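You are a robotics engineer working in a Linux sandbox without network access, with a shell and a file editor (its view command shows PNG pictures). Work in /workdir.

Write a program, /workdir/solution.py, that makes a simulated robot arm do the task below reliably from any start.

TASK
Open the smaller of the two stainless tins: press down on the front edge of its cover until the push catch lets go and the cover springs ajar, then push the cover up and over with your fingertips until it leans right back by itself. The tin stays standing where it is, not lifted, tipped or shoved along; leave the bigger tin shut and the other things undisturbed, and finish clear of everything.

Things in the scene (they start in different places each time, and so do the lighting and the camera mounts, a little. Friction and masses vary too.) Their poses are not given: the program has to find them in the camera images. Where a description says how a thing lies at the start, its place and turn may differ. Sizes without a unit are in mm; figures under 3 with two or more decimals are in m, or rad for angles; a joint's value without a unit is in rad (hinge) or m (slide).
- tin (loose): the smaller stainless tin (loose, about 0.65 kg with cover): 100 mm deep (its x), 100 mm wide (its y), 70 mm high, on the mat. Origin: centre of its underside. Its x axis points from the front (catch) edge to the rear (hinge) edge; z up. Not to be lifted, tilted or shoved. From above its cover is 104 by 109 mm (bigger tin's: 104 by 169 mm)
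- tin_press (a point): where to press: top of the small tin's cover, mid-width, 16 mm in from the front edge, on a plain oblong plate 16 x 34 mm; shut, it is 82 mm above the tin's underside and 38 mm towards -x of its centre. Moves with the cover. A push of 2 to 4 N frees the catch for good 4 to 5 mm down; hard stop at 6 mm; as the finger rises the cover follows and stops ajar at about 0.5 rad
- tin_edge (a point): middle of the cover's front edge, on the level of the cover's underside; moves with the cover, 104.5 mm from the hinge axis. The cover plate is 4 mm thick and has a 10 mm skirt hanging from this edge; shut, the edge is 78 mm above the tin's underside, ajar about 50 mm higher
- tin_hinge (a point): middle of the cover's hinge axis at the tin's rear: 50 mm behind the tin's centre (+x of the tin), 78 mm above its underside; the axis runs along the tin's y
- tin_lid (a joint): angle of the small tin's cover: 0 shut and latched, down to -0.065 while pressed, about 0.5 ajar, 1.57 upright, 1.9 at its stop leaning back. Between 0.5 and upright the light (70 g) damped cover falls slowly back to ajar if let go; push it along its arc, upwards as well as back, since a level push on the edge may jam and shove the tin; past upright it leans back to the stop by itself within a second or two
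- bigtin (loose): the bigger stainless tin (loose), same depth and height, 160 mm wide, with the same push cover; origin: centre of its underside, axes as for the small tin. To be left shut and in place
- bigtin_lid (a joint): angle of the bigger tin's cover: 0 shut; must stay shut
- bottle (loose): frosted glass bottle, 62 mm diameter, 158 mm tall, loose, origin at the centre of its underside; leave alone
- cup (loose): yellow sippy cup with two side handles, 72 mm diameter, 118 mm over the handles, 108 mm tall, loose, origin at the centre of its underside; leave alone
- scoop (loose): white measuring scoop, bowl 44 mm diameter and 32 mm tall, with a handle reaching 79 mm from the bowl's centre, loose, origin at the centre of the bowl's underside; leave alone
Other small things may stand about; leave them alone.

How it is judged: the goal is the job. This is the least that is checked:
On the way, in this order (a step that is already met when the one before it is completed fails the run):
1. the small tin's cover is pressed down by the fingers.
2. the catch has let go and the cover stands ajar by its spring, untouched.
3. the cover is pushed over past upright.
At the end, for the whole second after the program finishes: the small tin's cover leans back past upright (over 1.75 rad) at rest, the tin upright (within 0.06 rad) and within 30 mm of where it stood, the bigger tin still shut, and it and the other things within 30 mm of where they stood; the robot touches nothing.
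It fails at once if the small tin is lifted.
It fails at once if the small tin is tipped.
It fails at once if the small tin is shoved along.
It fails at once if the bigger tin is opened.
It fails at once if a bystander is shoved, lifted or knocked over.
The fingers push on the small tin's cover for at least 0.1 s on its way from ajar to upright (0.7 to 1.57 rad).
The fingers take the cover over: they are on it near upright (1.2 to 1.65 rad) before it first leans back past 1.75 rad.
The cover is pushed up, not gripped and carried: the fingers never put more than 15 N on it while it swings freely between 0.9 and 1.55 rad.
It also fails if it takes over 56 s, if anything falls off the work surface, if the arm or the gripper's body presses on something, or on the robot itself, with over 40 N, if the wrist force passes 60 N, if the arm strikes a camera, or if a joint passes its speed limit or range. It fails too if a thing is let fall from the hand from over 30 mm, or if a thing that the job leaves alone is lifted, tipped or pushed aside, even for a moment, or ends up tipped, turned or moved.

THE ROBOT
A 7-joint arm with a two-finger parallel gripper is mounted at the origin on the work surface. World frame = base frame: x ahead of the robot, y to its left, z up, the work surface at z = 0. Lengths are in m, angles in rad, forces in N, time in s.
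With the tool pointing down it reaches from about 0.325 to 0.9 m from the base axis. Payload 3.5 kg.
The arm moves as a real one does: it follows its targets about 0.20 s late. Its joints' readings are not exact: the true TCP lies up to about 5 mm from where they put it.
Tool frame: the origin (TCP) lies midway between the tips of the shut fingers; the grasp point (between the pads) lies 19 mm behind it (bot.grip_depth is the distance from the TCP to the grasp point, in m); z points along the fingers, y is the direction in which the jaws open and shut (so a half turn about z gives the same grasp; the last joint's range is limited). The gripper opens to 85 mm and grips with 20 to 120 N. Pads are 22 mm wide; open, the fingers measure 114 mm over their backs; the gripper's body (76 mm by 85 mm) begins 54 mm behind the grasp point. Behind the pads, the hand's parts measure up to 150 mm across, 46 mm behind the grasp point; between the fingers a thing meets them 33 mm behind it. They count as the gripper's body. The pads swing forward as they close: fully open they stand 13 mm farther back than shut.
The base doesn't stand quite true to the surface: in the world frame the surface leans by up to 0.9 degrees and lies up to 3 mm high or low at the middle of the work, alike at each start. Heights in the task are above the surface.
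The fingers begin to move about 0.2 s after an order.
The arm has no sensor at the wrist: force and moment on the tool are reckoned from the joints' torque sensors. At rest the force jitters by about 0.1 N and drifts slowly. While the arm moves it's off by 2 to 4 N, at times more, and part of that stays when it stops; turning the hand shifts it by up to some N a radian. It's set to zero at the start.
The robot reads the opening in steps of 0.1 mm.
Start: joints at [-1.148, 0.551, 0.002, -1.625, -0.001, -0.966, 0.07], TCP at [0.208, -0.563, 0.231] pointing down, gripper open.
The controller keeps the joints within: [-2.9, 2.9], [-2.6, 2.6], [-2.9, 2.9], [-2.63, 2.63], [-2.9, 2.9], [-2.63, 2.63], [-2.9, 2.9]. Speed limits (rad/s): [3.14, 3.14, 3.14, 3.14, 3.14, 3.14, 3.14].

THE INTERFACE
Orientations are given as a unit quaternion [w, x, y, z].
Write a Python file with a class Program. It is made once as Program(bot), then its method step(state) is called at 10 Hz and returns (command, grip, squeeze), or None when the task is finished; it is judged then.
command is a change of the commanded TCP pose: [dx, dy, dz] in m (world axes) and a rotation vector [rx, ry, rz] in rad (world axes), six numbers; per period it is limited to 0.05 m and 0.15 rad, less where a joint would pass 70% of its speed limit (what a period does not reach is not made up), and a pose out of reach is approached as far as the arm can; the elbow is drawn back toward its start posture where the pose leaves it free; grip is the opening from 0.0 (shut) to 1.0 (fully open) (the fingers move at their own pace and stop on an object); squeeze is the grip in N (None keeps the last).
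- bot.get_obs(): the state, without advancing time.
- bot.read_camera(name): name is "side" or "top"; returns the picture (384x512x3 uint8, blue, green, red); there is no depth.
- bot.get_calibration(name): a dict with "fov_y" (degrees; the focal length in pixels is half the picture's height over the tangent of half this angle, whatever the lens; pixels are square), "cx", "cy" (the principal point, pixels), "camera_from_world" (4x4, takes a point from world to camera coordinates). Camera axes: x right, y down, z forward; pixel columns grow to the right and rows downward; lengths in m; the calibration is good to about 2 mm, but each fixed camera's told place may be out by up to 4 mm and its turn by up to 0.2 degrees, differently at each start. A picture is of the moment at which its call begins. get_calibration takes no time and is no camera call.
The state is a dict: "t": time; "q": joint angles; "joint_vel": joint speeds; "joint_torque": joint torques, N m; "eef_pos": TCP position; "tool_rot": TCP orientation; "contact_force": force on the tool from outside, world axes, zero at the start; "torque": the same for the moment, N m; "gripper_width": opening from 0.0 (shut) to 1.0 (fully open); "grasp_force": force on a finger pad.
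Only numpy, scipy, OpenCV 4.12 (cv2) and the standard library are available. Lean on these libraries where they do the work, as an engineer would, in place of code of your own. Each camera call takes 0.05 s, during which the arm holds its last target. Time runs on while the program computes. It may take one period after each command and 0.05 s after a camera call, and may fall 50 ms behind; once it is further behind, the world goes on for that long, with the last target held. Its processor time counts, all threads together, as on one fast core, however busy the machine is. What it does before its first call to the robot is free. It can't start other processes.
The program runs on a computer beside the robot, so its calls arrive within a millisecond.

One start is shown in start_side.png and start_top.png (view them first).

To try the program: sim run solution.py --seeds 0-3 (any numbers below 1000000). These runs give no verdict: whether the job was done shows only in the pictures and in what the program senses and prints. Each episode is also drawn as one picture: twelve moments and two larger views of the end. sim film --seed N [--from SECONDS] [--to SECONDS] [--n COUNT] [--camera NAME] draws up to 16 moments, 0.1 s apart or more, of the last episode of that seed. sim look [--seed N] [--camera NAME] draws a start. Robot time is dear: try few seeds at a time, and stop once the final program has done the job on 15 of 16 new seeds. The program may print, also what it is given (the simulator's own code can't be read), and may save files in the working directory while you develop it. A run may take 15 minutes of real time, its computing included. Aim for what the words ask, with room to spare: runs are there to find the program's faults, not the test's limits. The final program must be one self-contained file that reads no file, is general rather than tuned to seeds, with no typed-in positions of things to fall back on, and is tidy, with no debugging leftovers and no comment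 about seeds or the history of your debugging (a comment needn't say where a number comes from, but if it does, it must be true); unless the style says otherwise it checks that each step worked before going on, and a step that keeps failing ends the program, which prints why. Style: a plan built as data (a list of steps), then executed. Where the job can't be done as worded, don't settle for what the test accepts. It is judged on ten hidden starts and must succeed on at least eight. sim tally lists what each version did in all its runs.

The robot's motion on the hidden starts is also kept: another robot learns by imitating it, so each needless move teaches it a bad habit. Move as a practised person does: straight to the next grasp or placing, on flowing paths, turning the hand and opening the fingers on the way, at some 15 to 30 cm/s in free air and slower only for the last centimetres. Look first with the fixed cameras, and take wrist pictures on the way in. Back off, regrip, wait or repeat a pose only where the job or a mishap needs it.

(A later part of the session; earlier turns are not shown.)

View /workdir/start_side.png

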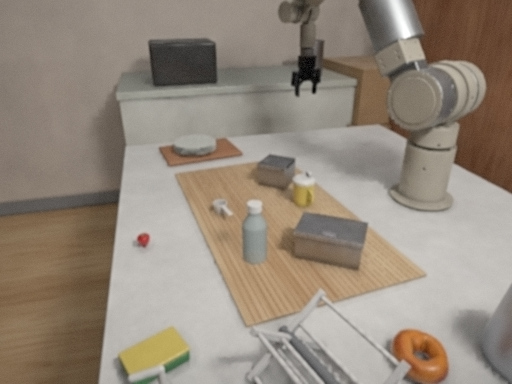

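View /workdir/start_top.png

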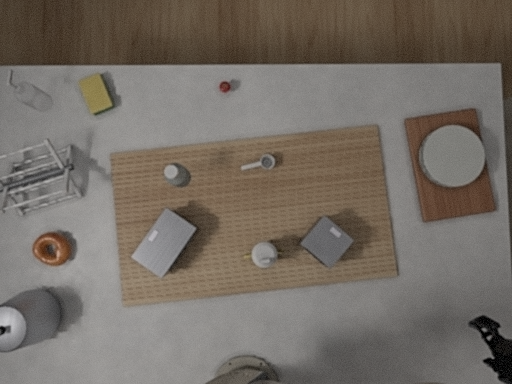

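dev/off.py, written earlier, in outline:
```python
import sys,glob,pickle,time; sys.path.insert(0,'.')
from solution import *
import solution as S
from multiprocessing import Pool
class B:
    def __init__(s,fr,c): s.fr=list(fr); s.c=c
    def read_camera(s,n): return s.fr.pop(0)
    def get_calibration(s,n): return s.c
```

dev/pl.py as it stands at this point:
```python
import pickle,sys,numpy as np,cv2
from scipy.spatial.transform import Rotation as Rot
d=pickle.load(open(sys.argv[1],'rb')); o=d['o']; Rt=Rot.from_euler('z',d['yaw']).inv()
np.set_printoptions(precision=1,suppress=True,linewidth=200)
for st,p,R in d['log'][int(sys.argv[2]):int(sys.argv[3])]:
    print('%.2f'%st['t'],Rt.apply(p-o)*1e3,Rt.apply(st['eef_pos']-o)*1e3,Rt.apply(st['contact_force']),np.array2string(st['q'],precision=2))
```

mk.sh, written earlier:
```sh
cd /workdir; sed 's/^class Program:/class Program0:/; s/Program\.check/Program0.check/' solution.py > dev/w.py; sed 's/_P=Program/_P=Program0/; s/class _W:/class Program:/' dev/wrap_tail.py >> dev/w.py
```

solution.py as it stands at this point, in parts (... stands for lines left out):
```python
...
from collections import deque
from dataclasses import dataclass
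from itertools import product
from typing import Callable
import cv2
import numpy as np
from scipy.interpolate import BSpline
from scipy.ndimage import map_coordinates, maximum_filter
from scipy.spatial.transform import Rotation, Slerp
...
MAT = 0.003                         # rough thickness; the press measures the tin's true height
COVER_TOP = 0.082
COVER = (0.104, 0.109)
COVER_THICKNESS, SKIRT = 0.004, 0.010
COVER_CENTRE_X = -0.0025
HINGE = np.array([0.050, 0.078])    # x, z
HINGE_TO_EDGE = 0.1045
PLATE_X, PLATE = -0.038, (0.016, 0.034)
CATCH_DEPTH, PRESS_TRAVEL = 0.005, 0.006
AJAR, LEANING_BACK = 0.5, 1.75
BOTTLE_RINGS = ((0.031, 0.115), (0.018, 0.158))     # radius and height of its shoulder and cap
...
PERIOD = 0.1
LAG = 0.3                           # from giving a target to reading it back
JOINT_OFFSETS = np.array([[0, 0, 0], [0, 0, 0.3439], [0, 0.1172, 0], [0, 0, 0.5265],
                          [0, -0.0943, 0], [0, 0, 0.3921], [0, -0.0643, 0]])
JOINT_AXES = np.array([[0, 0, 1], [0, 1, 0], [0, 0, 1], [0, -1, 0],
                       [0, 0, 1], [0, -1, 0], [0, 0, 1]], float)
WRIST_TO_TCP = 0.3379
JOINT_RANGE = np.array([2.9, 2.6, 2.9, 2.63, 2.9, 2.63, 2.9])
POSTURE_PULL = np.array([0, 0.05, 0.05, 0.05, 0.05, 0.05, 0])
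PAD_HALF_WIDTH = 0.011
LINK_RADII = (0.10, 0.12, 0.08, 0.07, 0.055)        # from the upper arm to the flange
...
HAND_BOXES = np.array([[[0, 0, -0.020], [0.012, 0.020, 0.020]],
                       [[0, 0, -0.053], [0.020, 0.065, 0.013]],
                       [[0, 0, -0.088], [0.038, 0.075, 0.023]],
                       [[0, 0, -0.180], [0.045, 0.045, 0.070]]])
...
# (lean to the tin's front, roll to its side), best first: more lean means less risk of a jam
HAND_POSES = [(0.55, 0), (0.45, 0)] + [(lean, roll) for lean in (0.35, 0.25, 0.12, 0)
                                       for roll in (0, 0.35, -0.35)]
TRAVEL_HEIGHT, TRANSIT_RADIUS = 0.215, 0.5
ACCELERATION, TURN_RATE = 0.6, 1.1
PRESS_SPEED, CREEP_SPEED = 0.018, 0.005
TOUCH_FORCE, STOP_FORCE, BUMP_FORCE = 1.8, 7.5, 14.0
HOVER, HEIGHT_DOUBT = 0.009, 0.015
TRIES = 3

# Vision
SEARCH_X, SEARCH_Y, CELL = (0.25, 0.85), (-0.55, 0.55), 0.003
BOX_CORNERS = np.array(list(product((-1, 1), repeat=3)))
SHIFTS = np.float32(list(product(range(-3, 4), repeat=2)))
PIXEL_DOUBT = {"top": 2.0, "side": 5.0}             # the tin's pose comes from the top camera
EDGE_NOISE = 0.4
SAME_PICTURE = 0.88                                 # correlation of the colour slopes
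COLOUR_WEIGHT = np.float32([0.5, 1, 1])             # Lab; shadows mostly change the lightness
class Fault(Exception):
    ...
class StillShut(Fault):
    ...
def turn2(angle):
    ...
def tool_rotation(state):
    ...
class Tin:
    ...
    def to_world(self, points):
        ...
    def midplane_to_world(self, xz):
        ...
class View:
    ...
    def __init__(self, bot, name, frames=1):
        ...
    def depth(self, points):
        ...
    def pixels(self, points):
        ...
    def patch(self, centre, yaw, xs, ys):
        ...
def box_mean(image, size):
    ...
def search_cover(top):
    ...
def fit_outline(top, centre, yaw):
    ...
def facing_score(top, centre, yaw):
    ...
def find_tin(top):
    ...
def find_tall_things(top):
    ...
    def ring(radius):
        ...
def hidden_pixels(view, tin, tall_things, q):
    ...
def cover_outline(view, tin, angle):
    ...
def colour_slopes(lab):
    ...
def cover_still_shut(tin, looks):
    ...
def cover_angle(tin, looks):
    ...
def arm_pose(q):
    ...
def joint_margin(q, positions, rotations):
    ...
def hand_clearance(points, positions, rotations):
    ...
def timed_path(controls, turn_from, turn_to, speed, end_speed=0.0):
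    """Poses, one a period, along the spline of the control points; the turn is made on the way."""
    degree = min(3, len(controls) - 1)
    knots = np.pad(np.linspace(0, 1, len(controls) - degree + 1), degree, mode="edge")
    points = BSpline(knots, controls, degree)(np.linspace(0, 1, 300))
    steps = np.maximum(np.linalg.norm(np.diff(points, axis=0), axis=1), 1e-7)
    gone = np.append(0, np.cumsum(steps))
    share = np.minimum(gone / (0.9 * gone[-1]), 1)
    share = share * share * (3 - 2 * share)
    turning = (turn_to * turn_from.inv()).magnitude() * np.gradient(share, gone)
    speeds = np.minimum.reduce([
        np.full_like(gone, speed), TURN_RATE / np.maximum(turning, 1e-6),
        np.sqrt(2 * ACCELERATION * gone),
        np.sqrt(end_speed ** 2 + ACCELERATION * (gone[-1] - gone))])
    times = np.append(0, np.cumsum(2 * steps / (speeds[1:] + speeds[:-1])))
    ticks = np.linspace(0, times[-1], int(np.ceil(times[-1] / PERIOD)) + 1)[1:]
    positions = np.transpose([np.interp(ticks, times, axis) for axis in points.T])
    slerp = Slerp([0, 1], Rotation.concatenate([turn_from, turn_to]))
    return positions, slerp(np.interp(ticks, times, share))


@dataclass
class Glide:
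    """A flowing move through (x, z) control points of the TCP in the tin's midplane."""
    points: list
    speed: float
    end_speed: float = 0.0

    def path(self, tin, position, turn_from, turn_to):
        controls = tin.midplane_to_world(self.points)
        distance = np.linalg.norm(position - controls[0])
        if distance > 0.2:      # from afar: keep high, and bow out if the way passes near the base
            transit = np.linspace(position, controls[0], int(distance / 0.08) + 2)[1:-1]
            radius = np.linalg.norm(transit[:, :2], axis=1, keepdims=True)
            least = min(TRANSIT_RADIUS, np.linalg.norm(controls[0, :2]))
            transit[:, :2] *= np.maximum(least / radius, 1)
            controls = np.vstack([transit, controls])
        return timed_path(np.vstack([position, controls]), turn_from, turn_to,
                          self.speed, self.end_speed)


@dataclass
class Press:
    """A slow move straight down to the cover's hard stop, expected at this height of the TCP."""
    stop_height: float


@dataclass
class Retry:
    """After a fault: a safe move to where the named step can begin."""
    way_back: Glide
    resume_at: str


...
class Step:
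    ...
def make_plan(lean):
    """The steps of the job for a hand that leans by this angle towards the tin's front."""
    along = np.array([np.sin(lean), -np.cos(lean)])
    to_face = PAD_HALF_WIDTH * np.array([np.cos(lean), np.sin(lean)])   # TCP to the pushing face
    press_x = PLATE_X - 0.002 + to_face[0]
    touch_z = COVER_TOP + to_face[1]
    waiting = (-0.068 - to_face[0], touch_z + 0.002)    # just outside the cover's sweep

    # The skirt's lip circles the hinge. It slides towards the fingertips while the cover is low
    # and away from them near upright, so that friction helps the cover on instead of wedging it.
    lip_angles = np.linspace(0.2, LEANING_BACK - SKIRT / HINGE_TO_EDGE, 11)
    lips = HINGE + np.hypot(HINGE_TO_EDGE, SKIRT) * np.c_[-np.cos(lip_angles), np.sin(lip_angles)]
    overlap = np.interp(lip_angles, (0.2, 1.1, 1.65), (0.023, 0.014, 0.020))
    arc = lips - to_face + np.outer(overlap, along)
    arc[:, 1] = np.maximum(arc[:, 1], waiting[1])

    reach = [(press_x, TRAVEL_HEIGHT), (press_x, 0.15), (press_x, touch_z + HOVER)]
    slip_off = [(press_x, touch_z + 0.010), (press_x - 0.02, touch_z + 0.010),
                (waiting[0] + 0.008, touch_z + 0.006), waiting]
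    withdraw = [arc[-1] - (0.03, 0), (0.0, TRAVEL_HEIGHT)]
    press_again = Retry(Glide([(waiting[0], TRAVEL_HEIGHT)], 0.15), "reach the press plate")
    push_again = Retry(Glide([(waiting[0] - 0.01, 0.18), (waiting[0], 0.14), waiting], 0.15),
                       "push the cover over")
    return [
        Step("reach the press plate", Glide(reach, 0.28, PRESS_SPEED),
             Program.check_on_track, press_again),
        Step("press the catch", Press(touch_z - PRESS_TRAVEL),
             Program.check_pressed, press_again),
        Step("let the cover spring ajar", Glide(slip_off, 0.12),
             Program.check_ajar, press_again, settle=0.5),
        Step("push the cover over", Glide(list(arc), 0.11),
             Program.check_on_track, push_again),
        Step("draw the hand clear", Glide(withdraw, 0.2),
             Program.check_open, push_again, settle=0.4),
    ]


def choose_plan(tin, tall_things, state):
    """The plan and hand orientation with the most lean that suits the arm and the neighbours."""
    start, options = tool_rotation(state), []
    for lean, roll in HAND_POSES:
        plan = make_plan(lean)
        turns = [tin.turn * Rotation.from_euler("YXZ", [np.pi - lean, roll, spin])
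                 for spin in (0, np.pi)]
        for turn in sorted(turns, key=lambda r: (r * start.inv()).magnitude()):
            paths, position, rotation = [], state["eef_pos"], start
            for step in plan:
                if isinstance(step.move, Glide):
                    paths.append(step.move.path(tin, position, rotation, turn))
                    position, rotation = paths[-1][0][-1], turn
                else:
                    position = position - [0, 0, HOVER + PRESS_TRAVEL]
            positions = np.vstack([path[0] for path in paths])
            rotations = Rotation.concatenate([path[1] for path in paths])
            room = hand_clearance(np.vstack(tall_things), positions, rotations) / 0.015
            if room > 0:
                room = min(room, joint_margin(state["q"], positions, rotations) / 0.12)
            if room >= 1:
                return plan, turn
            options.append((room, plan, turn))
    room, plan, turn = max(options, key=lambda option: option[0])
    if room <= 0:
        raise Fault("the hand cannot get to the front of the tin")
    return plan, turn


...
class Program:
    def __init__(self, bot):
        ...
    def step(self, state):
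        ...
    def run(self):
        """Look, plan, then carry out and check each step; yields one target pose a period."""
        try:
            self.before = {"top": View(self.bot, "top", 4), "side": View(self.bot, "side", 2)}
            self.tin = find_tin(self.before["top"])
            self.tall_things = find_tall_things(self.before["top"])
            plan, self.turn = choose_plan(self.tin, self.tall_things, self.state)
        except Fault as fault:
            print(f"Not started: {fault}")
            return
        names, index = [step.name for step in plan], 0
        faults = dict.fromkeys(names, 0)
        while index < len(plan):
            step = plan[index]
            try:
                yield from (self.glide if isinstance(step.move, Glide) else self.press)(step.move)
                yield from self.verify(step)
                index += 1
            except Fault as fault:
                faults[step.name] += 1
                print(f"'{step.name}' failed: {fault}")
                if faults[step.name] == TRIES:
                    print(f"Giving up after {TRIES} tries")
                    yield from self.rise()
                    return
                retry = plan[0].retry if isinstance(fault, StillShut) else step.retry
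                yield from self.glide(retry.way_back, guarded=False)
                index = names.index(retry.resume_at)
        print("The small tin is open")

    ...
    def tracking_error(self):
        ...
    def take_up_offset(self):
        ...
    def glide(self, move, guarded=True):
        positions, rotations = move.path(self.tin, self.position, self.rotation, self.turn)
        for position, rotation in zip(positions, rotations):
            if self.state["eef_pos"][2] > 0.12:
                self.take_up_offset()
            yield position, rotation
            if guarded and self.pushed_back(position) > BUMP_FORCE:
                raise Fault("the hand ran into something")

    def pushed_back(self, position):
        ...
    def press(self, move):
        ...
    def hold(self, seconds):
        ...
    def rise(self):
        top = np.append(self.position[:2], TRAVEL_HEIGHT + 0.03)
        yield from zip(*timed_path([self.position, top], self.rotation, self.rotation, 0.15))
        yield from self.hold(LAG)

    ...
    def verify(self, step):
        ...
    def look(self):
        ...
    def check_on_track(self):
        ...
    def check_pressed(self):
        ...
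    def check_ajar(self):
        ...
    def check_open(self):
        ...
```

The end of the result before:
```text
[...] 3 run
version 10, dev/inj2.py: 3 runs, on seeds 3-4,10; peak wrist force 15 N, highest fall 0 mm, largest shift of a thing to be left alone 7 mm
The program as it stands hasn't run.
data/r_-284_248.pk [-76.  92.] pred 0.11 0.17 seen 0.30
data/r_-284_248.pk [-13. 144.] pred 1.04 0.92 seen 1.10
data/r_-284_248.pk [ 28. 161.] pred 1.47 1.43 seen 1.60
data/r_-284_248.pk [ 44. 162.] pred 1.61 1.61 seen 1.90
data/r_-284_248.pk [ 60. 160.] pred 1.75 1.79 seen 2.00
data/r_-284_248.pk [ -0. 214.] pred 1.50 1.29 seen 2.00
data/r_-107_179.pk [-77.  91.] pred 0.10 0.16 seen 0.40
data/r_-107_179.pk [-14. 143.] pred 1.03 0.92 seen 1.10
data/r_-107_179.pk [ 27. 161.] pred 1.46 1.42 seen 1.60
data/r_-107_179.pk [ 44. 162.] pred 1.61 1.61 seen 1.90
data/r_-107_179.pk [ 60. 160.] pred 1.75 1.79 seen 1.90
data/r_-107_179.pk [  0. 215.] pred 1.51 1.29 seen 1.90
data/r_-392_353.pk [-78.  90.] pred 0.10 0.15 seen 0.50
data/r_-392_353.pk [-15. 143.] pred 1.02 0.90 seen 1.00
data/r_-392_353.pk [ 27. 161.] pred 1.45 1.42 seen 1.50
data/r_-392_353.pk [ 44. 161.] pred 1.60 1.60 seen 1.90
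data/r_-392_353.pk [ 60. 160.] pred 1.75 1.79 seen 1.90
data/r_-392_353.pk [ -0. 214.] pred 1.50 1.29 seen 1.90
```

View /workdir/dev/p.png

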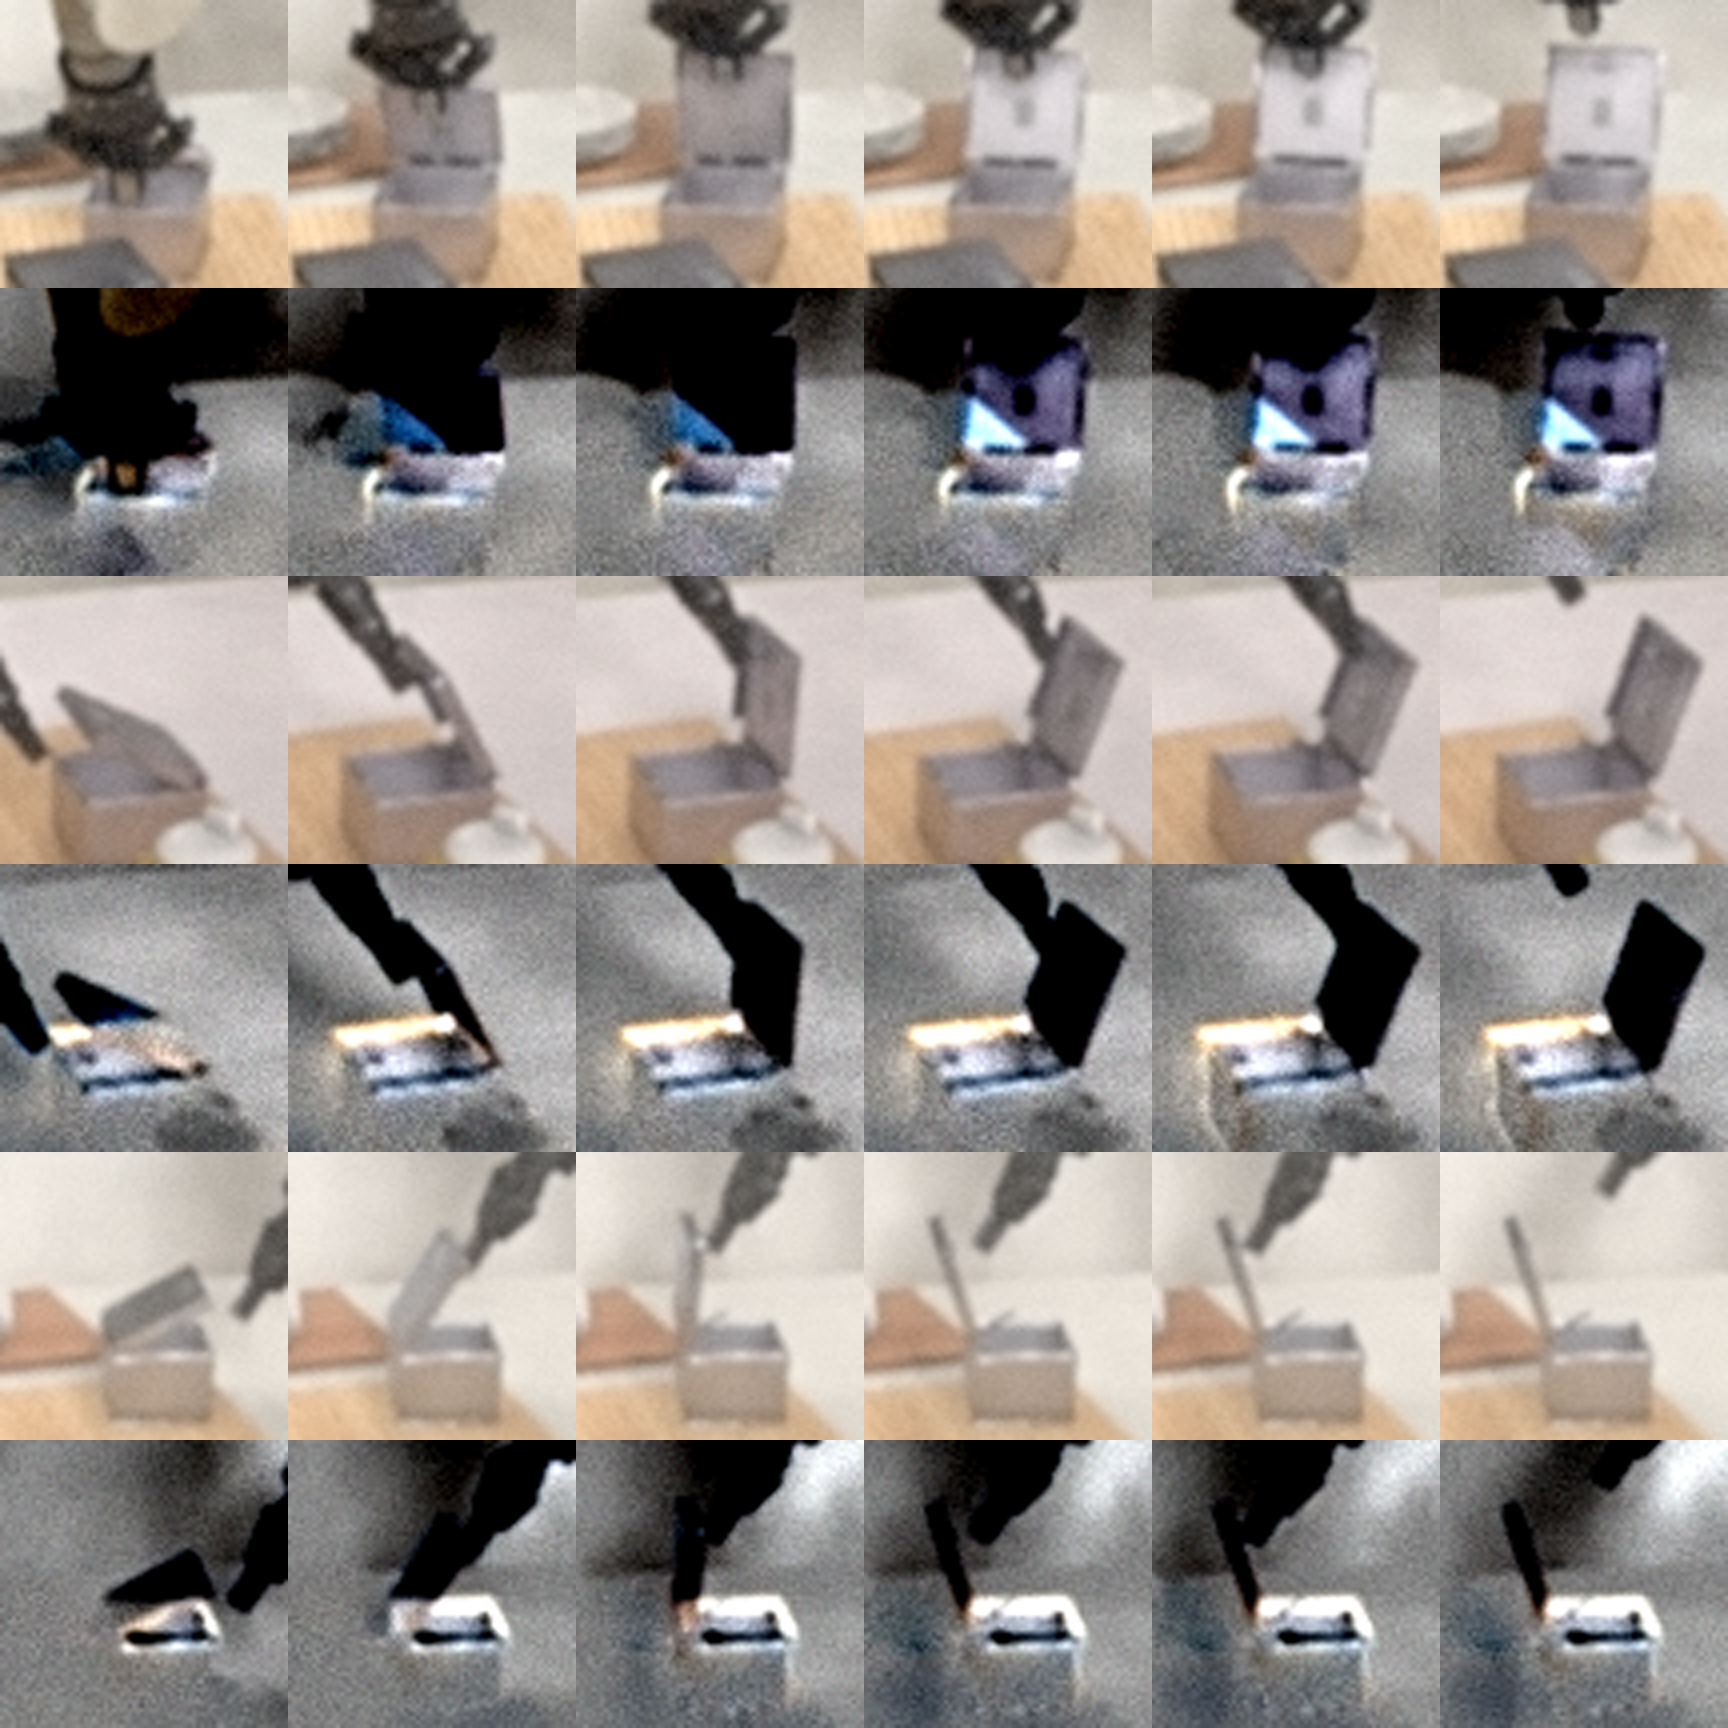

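```bash
cd /workdir; python3 - <<'E'
s=open('solution.py').read()
s=s.replace('''    lip_angles = np.linspace(0.2, LEANING_BACK - SKIRT / HINGE_TO_EDGE, 11)
''','''    # By then the tips reach in past the lip and lead the cover, so the lip's arc ends short of
    # LEANING_BACK, which lies about midway between upright and the cover's stop.
    tips_lead = OVERLAPS[-1] * np.sin(lean + 0.1)
    lip_angles = np.linspace(0.2, LEANING_BACK - (SKIRT + tips_lead) / HINGE_TO_EDGE, 11)
''')
s=s.replace("np.interp(lip_angles, (0.2, 1.1, 1.65), (0.023, 0.014, 0.020))","np.interp(lip_angles, (lip_angles[0], 1.1, lip_angles[-1]), OVERLAPS)")
s=s.replace("HOVER, HEIGHT_DOUBT = 0.009, 0.015\n","HOVER, HEIGHT_DOUBT = 0.009, 0.015\nOVERLAPS = (0.023, 0.014, 0.020)    # fingertips past the cover's lip: early, midway, last\nHAND_ROOM, JOINT_ROOM = 0.015, 0.12\n")
s=s.replace("rotations) / 0.015","rotations) / HAND_ROOM").replace("rotations) / 0.12","rotations) / JOINT_ROOM")
s=s.replace('''    resume_at: str
''','''    resume_at: str
    further: float = 0.0            # take the tin to stand this much further along its x
''')
s=s.replace('''    push_again = Retry(Glide([(waiting[0] - 0.01, 0.18), (waiting[0], 0.14), waiting], 0.15),
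                       "push the cover over")
''','''    line_up = Glide([(waiting[0] - 0.01, 0.18), (waiting[0], 0.14), waiting], 0.15)
    push_again = Retry(line_up, "push the cover over")
    push_further = Retry(line_up, "push the cover over", further=0.006)
''')
s=s.replace("Program.check_open, push_again","Program.check_open, push_further")
s=s.replace('''guarded=False)
                index''','''guarded=False)
                self.tin.origin = self.tin.to_world([retry.further, 0, 0])
                index''')
s=s.replace('''            if self.state["eef_pos"][2] > 0.12:
''','''            if self.state["eef_pos"][2] > 0.12:     # higher up, no press deflects the arm
''')
s=s.replace('''        yield from zip(*timed_path([self.position, top], self.rotation, self.rotation, 0.15))''','''        yield from zip(*timed_path([self.position, top], self.rotation, self.rotation, 0.15))''')
open('solution.py','w').write(s)
import sys; sys.path.insert(0,'.')
from solution import *
for l in(.55,.35,0): print(np.round(make_plan(l)[3].move.points[-1]*1e3,1))
E
awk 'length>100' solution.py; sh dev/mk.sh; sim run dev/w.py --seeds 3,4,10,155 | grep -v -e drawn; sim tally | tail -2
```

```text
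[ 47.7 160.1]
[ 46.6 160.4]
[ 45.8 162.8]
seed 3: ran (10.35 s, 0.25 s of it while the program computed)
  peaks (forces smoothed over 0.04 s; joint_speed as a share of its limit): {'wrist_N': 12.41, 'joint_speed': 0.48}
  printed:
    angle 1.9
    The small tin is open
    -284_248 tin [ 0.5619 -0.2838  0.0057] lean 0.55 travel 5.8
seed 4: ran (10.79 s, 0.29 s of it while the program computed)
  peaks (forces smoothed over 0.04 s; joint_speed as a share of its limit): {'wrist_N': 11.49, 'joint_speed': 0.15}
  printed:
    angle 1.9
    The small tin is open
    -107_179 tin [ 0.4728 -0.1072  0.0045] lean 0.55 travel 5.9
seed 10: ran (9.55 s, 0.25 s of it while the program computed)
  peaks (forces smoothed over 0.04 s; joint_speed as a share of its limit): {'wrist_N': 14.83, 'joint_speed': 0.43}
  printed:
    angle 1.9
    The small tin is open
    -392_353 tin [ 0.4836 -0.3918  0.0073] lean 0.55 travel 6.2
seed 155: ran (11.07 s, 0.37 s of it while the program computed)
  peaks (forces smoothed over 0.04 s; joint_speed as a share of its limit): {'wrist_N': 14.12, 'joint_speed': 0.43}
  printed:
    angle 1.9
    The small tin is open
    43_6 tin [0.4903 0.0433 0.0049] lean 0.49 travel 5.3
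4 run
version 11, dev/w.py: 4 runs, on seeds 3-4,10,155; peak wrist force 15 N, highest fall 0 mm, largest shift of a thing to be left alone 2 mm
The program as it stands hasn't run.
```

```bash
cd /workdir; for s in $(seq 200 299); do f=$(sim look --seed $s --camera top | cut -d' ' -f2); mv $f data/top_$s.png; done; sed -i 's/r\[3\]<.44/r[3]<.34/; s/\[-117:\]/[-100:]/' dev/off.py; OMP_NUM_THREADS=1 python3 dev/off.py
```

View /workdir/dev/t.png

```text
229 [ 0.49 44.06  0.25  0.82  0.1   0.21  0.    0.  ]
246 [   0.59 -115.28   -1.     -1.      0.1     0.07    0.     -1.  ]
[0.09505183 0.03149413]
```

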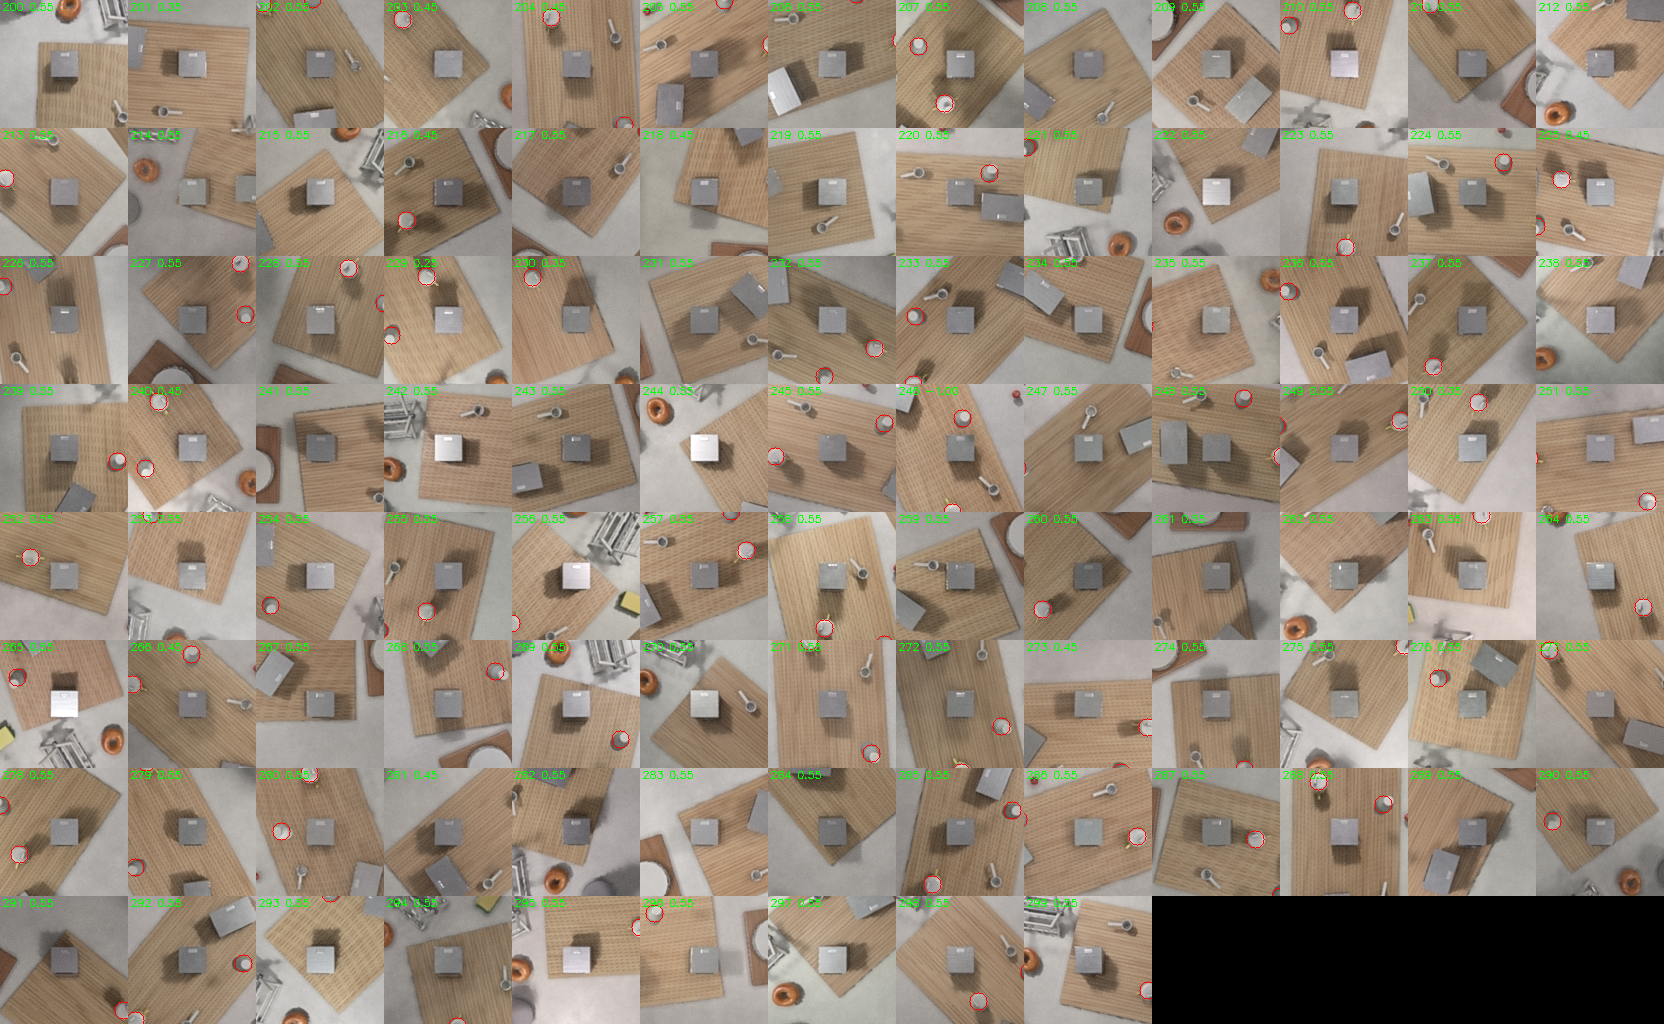

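```bash
cd /workdir; cat > /tmp/t.py <<'E'
import sys; sys.path.insert(0,'dev')
from off import *
n,fr,c=[d for d in D if d[0]=='246'][0]
v=View(B(fr,c),'top',1); tin=find_tin(v); tall=find_tall_things(v)
print(tin.turn.inv().apply(tall.mean(1)-tin.origin))
o=tin.origin.copy()
for lane in (0,.03,-.03):
  tin.origin=o+tin.turn.apply([0,lane,0])
  for lean in (.35,.25,.12,0):
    r=[]
    for roll in (-.9,-.7,-.35,0,.35,.7,.9):
        plan=make_plan(lean); turn=tin.turn*Rotation.from_euler("YXZ",[np.pi-lean,roll,0]); p=tin.to_world([-.03,0,.1]); P=[]
        for s in plan[2:]: x=s.move.path(tin,p,turn,turn); P.append(x); p=x[0][-1]
        r.append(hand_clearance(np.vstack(tall),np.vstack([x[0] for x in P]),Rotation.concatenate([x[1] for x in P])))
    print(lane,lean,np.round(np.array(r)*1e3))
E
python3 /tmp/t.py
```

```text
[[-0.11923045  0.01140735  0.1365    ]
 [ 0.2573016  -0.02940457  0.1365    ]]
0 0.35 [0. 0. 0. 0. 0. 0. 0.]
0 0.25 [0. 0. 0. 0. 0. 0. 0.]
0 0.12 [0. 0. 0. 0. 0. 0. 0.]
0 0 [2. 2. 0. 0. 0. 0. 0.]
0.03 0.35 [0. 0. 0. 0. 0. 0. 0.]
0.03 0.25 [0. 0. 0. 0. 0. 0. 0.]
0.03 0.12 [0. 0. 0. 0. 0. 0. 1.]
0.03 0 [0. 0. 0. 0. 0. 2. 5.]
-0.03 0.35 [15.  4.  0.  0.  0.  0.  0.]
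-0.03 0.25 [15.  4.  0.  0.  0.  0.  0.]
-0.03 0.12 [17.  4.  0.  0.  0.  0.  0.]
-0.03 0 [19. 10.  2.  0.  0.  0.  0.]
```

```bash
cd /workdir; sim run solution.py --seeds 5000-5007; sim tally | tail -2
```

```text
seed 5000: ran (20.92 s, 0.22 s of it while the program computed)
  peaks (forces smoothed over 0.04 s; joint_speed as a share of its limit): {'wrist_N': 10.96, 'joint_speed': 0.18}
  printed:
    'draw the hand clear' failed: the cover is shut
    The small tin is open
seed 5001: ran (10.87 s, 0.17 s of it while the program computed)
  peaks (forces smoothed over 0.04 s; joint_speed as a share of its limit): {'wrist_N': 12.94, 'joint_speed': 0.46}
  printed:
    The small tin is open
seed 5002: ran (11.43 s, 0.13 s of it while the program computed)
  peaks (forces smoothed over 0.04 s; joint_speed as a share of its limit): {'wrist_N': 11.43, 'joint_speed': 0.14}
  printed:
    The small tin is open
seed 5003: ran (11.72 s, 0.23 s of it while the program computed)
  peaks (forces smoothed over 0.04 s; joint_speed as a share of its limit): {'wrist_N': 10.33, 'joint_speed': 0.15}
  printed:
    The small tin is open
seed 5004: ran (10.47 s, 0.17 s of it while the program computed)
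  peaks (forces smoothed over 0.04 s; joint_speed as a share of its limit): {'wrist_N': 9.48, 'joint_speed': 0.16}
  printed:
    The small tin is open
seed 5005: ran (10.03 s, 0.23 s of it while the program computed)
  peaks (forces smoothed over 0.04 s; joint_speed as a share of its limit): {'wrist_N': 9.44, 'joint_speed': 0.16}
  printed:
    The small tin is open
seed 5006: ran (12.06 s, 0.16 s of it while the program computed)
  peaks (forces smoothed over 0.04 s; joint_speed as a share of its limit): {'wrist_N': 13.16, 'joint_speed': 0.2}
  printed:
    The small tin is open
seed 5007: ran (11.62 s, 0.22 s of it while the program computed)
  peaks (forces smoothed over 0.04 s; joint_speed as a share of its limit): {'wrist_N': 11.85, 'joint_speed': 0.43}
  printed:
    The small tin is open
seed 5000 drawn, picture: /workdir/pics/film_52_5000.png
seed 5001 drawn, picture: /workdir/pics/film_52_5001.png
seed 5002 drawn, picture: /workdir/pics/film_52_5002.png
seed 5003 drawn, picture: /workdir/pics/film_52_5003.png
seed 5004 drawn, picture: /workdir/pics/film_52_5004.png
seed 5005 drawn, picture: /workdir/pics/film_52_5005.png
seed 5006 drawn, picture: /workdir/pics/film_52_5006.png
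seed 5007 drawn, picture: /workdir/pics/film_52_5007.png
8 run
version 11, dev/w.py: 4 runs, on seeds 3-4,10,155; peak wrist force 15 N, highest fall 0 mm, largest shift of a thing to be left alone 2 mm
version 12, solution.py as it stands: 8 runs, on seeds 5000-5007; peak wrist force 13 N, highest fall 0 mm, largest shift of a thing to be left alone 1 mm
```

```bash
cd /workdir; sim run dev/w.py --seeds 5000 | grep -v drawn; f=$(ls -t data/r_*.pk | head -1); python3 dev/pl.py $f 28 62; echo; python3 dev/pl.py $f 128 160
```

View /workdir/pics/film_52_5000.png

```text
seed 5000: ran (20.95 s, 0.25 s of it while the program computed)
  peaks (forces smoothed over 0.04 s; joint_speed as a share of its limit): {'wrist_N': 10.93, 'joint_speed': 0.18}
  printed:
    'draw the hand clear' failed: the cover is shut
    angle 1.9
    The small tin is open
    79_77 tin [0.6044 0.0787 0.0043] lean 0.55 travel 6.2
1 run
3.28 [-45.    5.1 201.3] [-94.9  22.6 213.4] [1.1 0.4 0.3] [-0.37  0.51  0.17 -1.77  0.54 -0.94  1.21]
3.38 [-34.9   1.5 180.2] [-70.1  13.6 208.3] [1.  0.7 0.4] [-0.34  0.53  0.18 -1.76  0.56 -0.92  1.24]
3.48 [-32.    0.5 159.4] [-51.    7.4 195.5] [2.5 1.  2.4] [-0.32  0.55  0.19 -1.76  0.57 -0.88  1.26]
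3.58 [-31.    0.1 141.4] [-40.5   3.5 177.7] [ 1.1 -0.2  2.1] [-0.31  0.58  0.2  -1.76  0.58 -0.85  1.26]
3.68 [-30.7   0.  126.3] [-35.4   2.1 159.1] [-0.2  1.2 -1. ] [-0.31  0.61  0.21 -1.77  0.58 -0.81  1.25]
3.78 [-30.6   0.  114.2] [-32.6   1.2 142.4] [0.7 0.3 0.6] [-0.31  0.64  0.22 -1.77  0.59 -0.78  1.23]
3.88 [-30.6   0.  105.1] [-30.4   0.8 128. ] [ 1.6  1.6 -0.5] [-0.31  0.66  0.22 -1.78  0.6  -0.76  1.22]
3.98 [-30.6   0.   99.3] [-30.2   0.3 116.2] [0.3 1.8 0.2] [-0.31  0.68  0.23 -1.78  0.6  -0.74  1.21]
4.08 [-30.6   0.   95.5] [-30.3  -0.  107.4] [0.7 2.4 0.1] [-0.32  0.69  0.23 -1.79  0.6  -0.72  1.2 ]
4.18 [-30.6   0.   93.7] [-30.5  -0.3 101.4] [1.6 2.8 1.6] [-0.32  0.7   0.24 -1.79  0.61 -0.71  1.19]
4.28 [-30.6   0.   91.9] [-30.5  -0.4  97.6] [1.4 2.  2.4] [-0.32  0.71  0.24 -1.79  0.61 -0.7   1.19]
4.38 [-30.6   0.   91.4] [-30.4  -0.6  95.2] [1.2 2.3 2.2] [-0.32  0.71  0.25 -1.79  0.61 -0.7   1.18]
4.48 [-30.6   0.   90.9] [-30.3  -0.5  93.6] [1.7 1.7 3.4] [-0.33  0.71  0.25 -1.79  0.61 -0.69  1.18]
4.58 [-30.6   0.   90.4] [-30.1  -0.5  92.7] [2.2 0.8 3.6] [-0.33  0.72  0.25 -1.79  0.61 -0.69  1.18]
4.68 [-30.6   0.   89.9] [-30.1  -0.5  92. ] [1.3 1.4 3.4] [-0.33  0.72  0.25 -1.79  0.6  -0.69  1.18]
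4.78 [-30.6   0.   89.4] [-30.2  -0.4  91.3] [1.7 0.9 3.9] [-0.33  0.72  0.25 -1.79  0.6  -0.69  1.18]
4.88 [-30.6   0.   88.9] [-30.2  -0.4  90.7] [1.3 0.6 3.6] [-0.33  0.72  0.25 -1.79  0.6  -0.69  1.18]
4.98 [-30.6   0.   88.4] [-30.2  -0.3  90.1] [1.5 1.  3.8] [-0.33  0.72  0.26 -1.79  0.6  -0.69  1.18]
5.08 [-30.6   0.   87.9] [-30.3  -0.3  89.6] [1.1 0.6 4.1] [-0.33  0.72  0.26 -1.8   0.6  -0.68  1.18]
5.18 [-30.6   0.   87.4] [-30.3  -0.3  89. ] [1.4 0.7 3.8] [-0.33  0.72  0.26 -1.8   0.6  -0.68  1.18]
5.28 [-30.6   0.   86.9] [-30.3  -0.3  88.5] [1.6 0.3 3.8] [-0.33  0.72  0.26 -1.8   0.6  -0.68  1.18]
5.38 [-30.6   0.   86.4] [-30.3  -0.3  88. ] [ 1.8 -0.   3.9] [-0.34  0.72  0.26 -1.8   0.6  -0.68  1.18]
5.48 [-30.6   0.   85.9] [-30.3  -0.3  87.6] [1.8 0.  3.9] [-0.34  0.72  0.26 -1.8   0.6  -0.68  1.18]
5.58 [-30.6   0.   85.4] [-30.3  -0.3  87.1] [1.4 0.1 4.8] [-0.34  0.72  0.26 -1.8   0.6  -0.68  1.18]
5.68 [-30.6   0.   84.9] [-30.3  -0.3  86.7] [1.4 0.8 6.3] [-0.34  0.72  0.27 -1.8   0.6  -0.68  1.18]
5.78 [-30.6   0.   84.4] [-30.3  -0.3  86.3] [1.4 0.9 7.8] [-0.34  0.72  0.27 -1.8   0.6  -0.68  1.19]
5.88 [-30.7  -0.   87.3] [-30.3  -0.3  85.8] [1.3 0.3 8. ] [-0.34  0.72  0.27 -1.8   0.59 -0.67  1.19]
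5.98 [-32.9   0.   95.9] [-30.4  -0.3  86.1] [ 2.3 -0.2  5.4] [-0.34  0.72  0.27 -1.8   0.59 -0.67  1.19]
6.08 [-42.8   0.  101.6] [-31.    0.8  90. ] [3.  0.4 1.5] [-0.34  0.72  0.27 -1.8   0.59 -0.68  1.19]
6.18 [-54.7  -0.  100.8] [-34.9   0.8  96.7] [ 3.5 -1.4  2.2] [-0.35  0.71  0.27 -1.8   0.59 -0.7   1.19]
6.28 [-64.9   0.   98.8] [-45.1  -0.6 100.5] [ 1.6 -1.6  1.6] [-0.36  0.7   0.26 -1.8   0.58 -0.71  1.18]
6.38 [-71.9  -0.   96.6] [-56.   -0.7 100.3] [ 2.3 -1.2  1.3] [-0.38  0.7   0.26 -1.8   0.58 -0.72  1.17]
6.48 [-76.    0.   94.9] [-65.   -0.8  99. ] [-0.4  0.   2.1] [-0.39  0.7   0.26 -1.8   0.57 -0.72  1.16]
6.58 [-77.4   0.   94.3] [-71.2  -0.5  97. ] [0.8 0.7 0.9] [-0.41  0.71  0.26 -1.8   0.57 -0.72  1.15]

13.58 [-30.6   0.   97.7] [-31.1  -0.1 103.6] [2.  0.4 0.8] [-0.34  0.69  0.26 -1.8   0.59 -0.7   1.21]
13.68 [-30.6   0.   95.9] [-31.1  -0.3 101.4] [1.3 0.8 0.6] [-0.34  0.7   0.26 -1.8   0.59 -0.7   1.2 ]
13.78 [-30.6   0.   94.1] [-31.1  -0.3  99.3] [1.9 0.8 1.1] [-0.34  0.7   0.27 -1.8   0.59 -0.7   1.2 ]
13.88 [-30.6   0.   92.3] [-31.1  -0.2  97.3] [1.5 0.5 0.9] [-0.34  0.7   0.27 -1.8   0.59 -0.69  1.2 ]
13.98 [-30.6   0.   90.5] [-31.1  -0.1  95.3] [1.3 1.2 1. ] [-0.34  0.71  0.27 -1.8   0.59 -0.69  1.2 ]
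14.08 [-30.6   0.   88.7] [-31.1  -0.1  93.4] [1.4 0.9 0.7] [-0.34  0.71  0.27 -1.8   0.59 -0.68  1.2 ]
14.18 [-30.6   0.   86.9] [-31.1  -0.   91.6] [1.  0.7 1.2] [-0.34  0.71  0.27 -1.8   0.59 -0.68  1.19]
14.28 [-30.6   0.   85.1] [-31.1  -0.   89.7] [0.4 0.1 1.3] [-0.34  0.72  0.27 -1.8   0.59 -0.68  1.19]
14.38 [-30.6   0.   83.3] [-31.1   0.   87.9] [0.3 0.7 1.9] [-0.34  0.72  0.27 -1.8   0.59 -0.68  1.19]
14.48 [-30.6   0.   81.5] [-31.2  -0.   86.2] [0.3 0.4 3.8] [-0.35  0.72  0.28 -1.8   0.59 -0.67  1.19]
14.58 [-30.6   0.   81. ] [-31.2  -0.1  84.7] [-0.2  1.4  6.7] [-0.35  0.72  0.28 -1.8   0.59 -0.67  1.19]
14.68 [-30.6   0.   80.5] [-31.2  -0.   83.3] [-0.1  1.6  5.9] [-0.35  0.73  0.28 -1.8   0.59 -0.67  1.19]
14.78 [-30.6   0.   80. ] [-31.2  -0.1  82.5] [-0.5  2.2  5.3] [-0.35  0.73  0.28 -1.8   0.59 -0.66  1.19]
14.88 [-30.6   0.   79.5] [-31.1  -0.1  81.9] [-1.3  1.7  7.5] [-0.35  0.73  0.28 -1.8   0.59 -0.66  1.19]
14.98 [-30.6   0.   79. ] [-31.1  -0.1  81.7] [-2.2  3.  11.2] [-0.35  0.73  0.28 -1.8   0.59 -0.66  1.19]
15.08 [-30.7  -0.   81.4] [-31.1  -0.1  81.6] [-2.7  3.  13.1] [-0.35  0.73  0.28 -1.8   0.59 -0.66  1.19]
15.18 [-31.8  -0.   88.4] [-31.2  -0.1  81.7] [-1.2  2.6 10.5] [-0.35  0.73  0.28 -1.8   0.59 -0.66  1.19]
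15.28 [-38.5   0.   96.1] [-31.1   0.4  84. ] [1.9 0.7 1.5] [-0.35  0.73  0.28 -1.81  0.59 -0.67  1.19]
15.38 [-49.   -0.   96.9] [-33.1   1.4  90.4] [ 1.8 -0.2  0.5] [-0.35  0.71  0.28 -1.81  0.58 -0.68  1.19]
15.48 [-59.3   0.   95.5] [-41.    0.2  95.6] [ 1.6 -0.9  0.4] [-0.36  0.71  0.28 -1.8   0.58 -0.69  1.19]
15.58 [-67.4  -0.   93.6] [-51.4  -0.3  96.7] [ 1.9 -0.1  0.8] [-0.38  0.7   0.28 -1.8   0.57 -0.7   1.18]
15.68 [-73.   -0.   91.7] [-60.8  -0.4  96. ] [ 1.9 -0.6  2.7] [-0.4   0.71  0.27 -1.8   0.57 -0.71  1.17]
15.78 [-76.3  -0.   90.3] [-68.   -0.2  94.3] [1.6 1.4 0.5] [-0.41  0.71  0.27 -1.8   0.57 -0.71  1.16]
15.88 [-77.4   0.   89.7] [-73.   -0.   92.6] [0.5 0.6 0.7] [-0.42  0.71  0.27 -1.8   0.56 -0.71  1.15]
15.98 [-77.4   0.   89.7] [-75.9   0.1  91.5] [0.3 0.6 1.6] [-0.42  0.71  0.27 -1.8   0.56 -0.72  1.15]
16.08 [-77.4   0.   89.7] [-77.1   0.1  91.1] [0.8 0.5 1. ] [-0.42  0.71  0.27 -1.8   0.56 -0.72  1.15]
16.18 [-77.4   0.   89.7] [-77.6   0.1  91.1] [1.6 0.4 1.2] [-0.42  0.72  0.27 -1.8   0.56 -0.72  1.15]
16.28 [-77.4   0.   89.7] [-78.    0.   91.1] [1.9 0.2 0.5] [-0.42  0.72  0.27 -1.8   0.56 -0.72  1.15]
16.38 [-77.4   0.   89.7] [-78.1  -0.1  91.1] [ 1.4 -0.1  0.8] [-0.43  0.72  0.27 -1.8   0.56 -0.72  1.15]
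16.48 [-74.6  -0.   89.7] [-77.9  -0.1  91.1] [ 1.5 -0.2  0.7] [-0.43  0.72  0.27 -1.8   0.56 -0.72  1.15]
16.58 [-66.6   0.   89.8] [-77.3  -0.2  91.1] [1.2 0.  0.2] [-0.42  0.72  0.28 -1.8   0.56 -0.72  1.15]
16.68 [-56.1   0.   89.9] [-73.6  -0.5  90.8] [-0.6 -0.3 -0.2] [-0.42  0.72  0.28 -1.8   0.56 -0.71  1.15]
```

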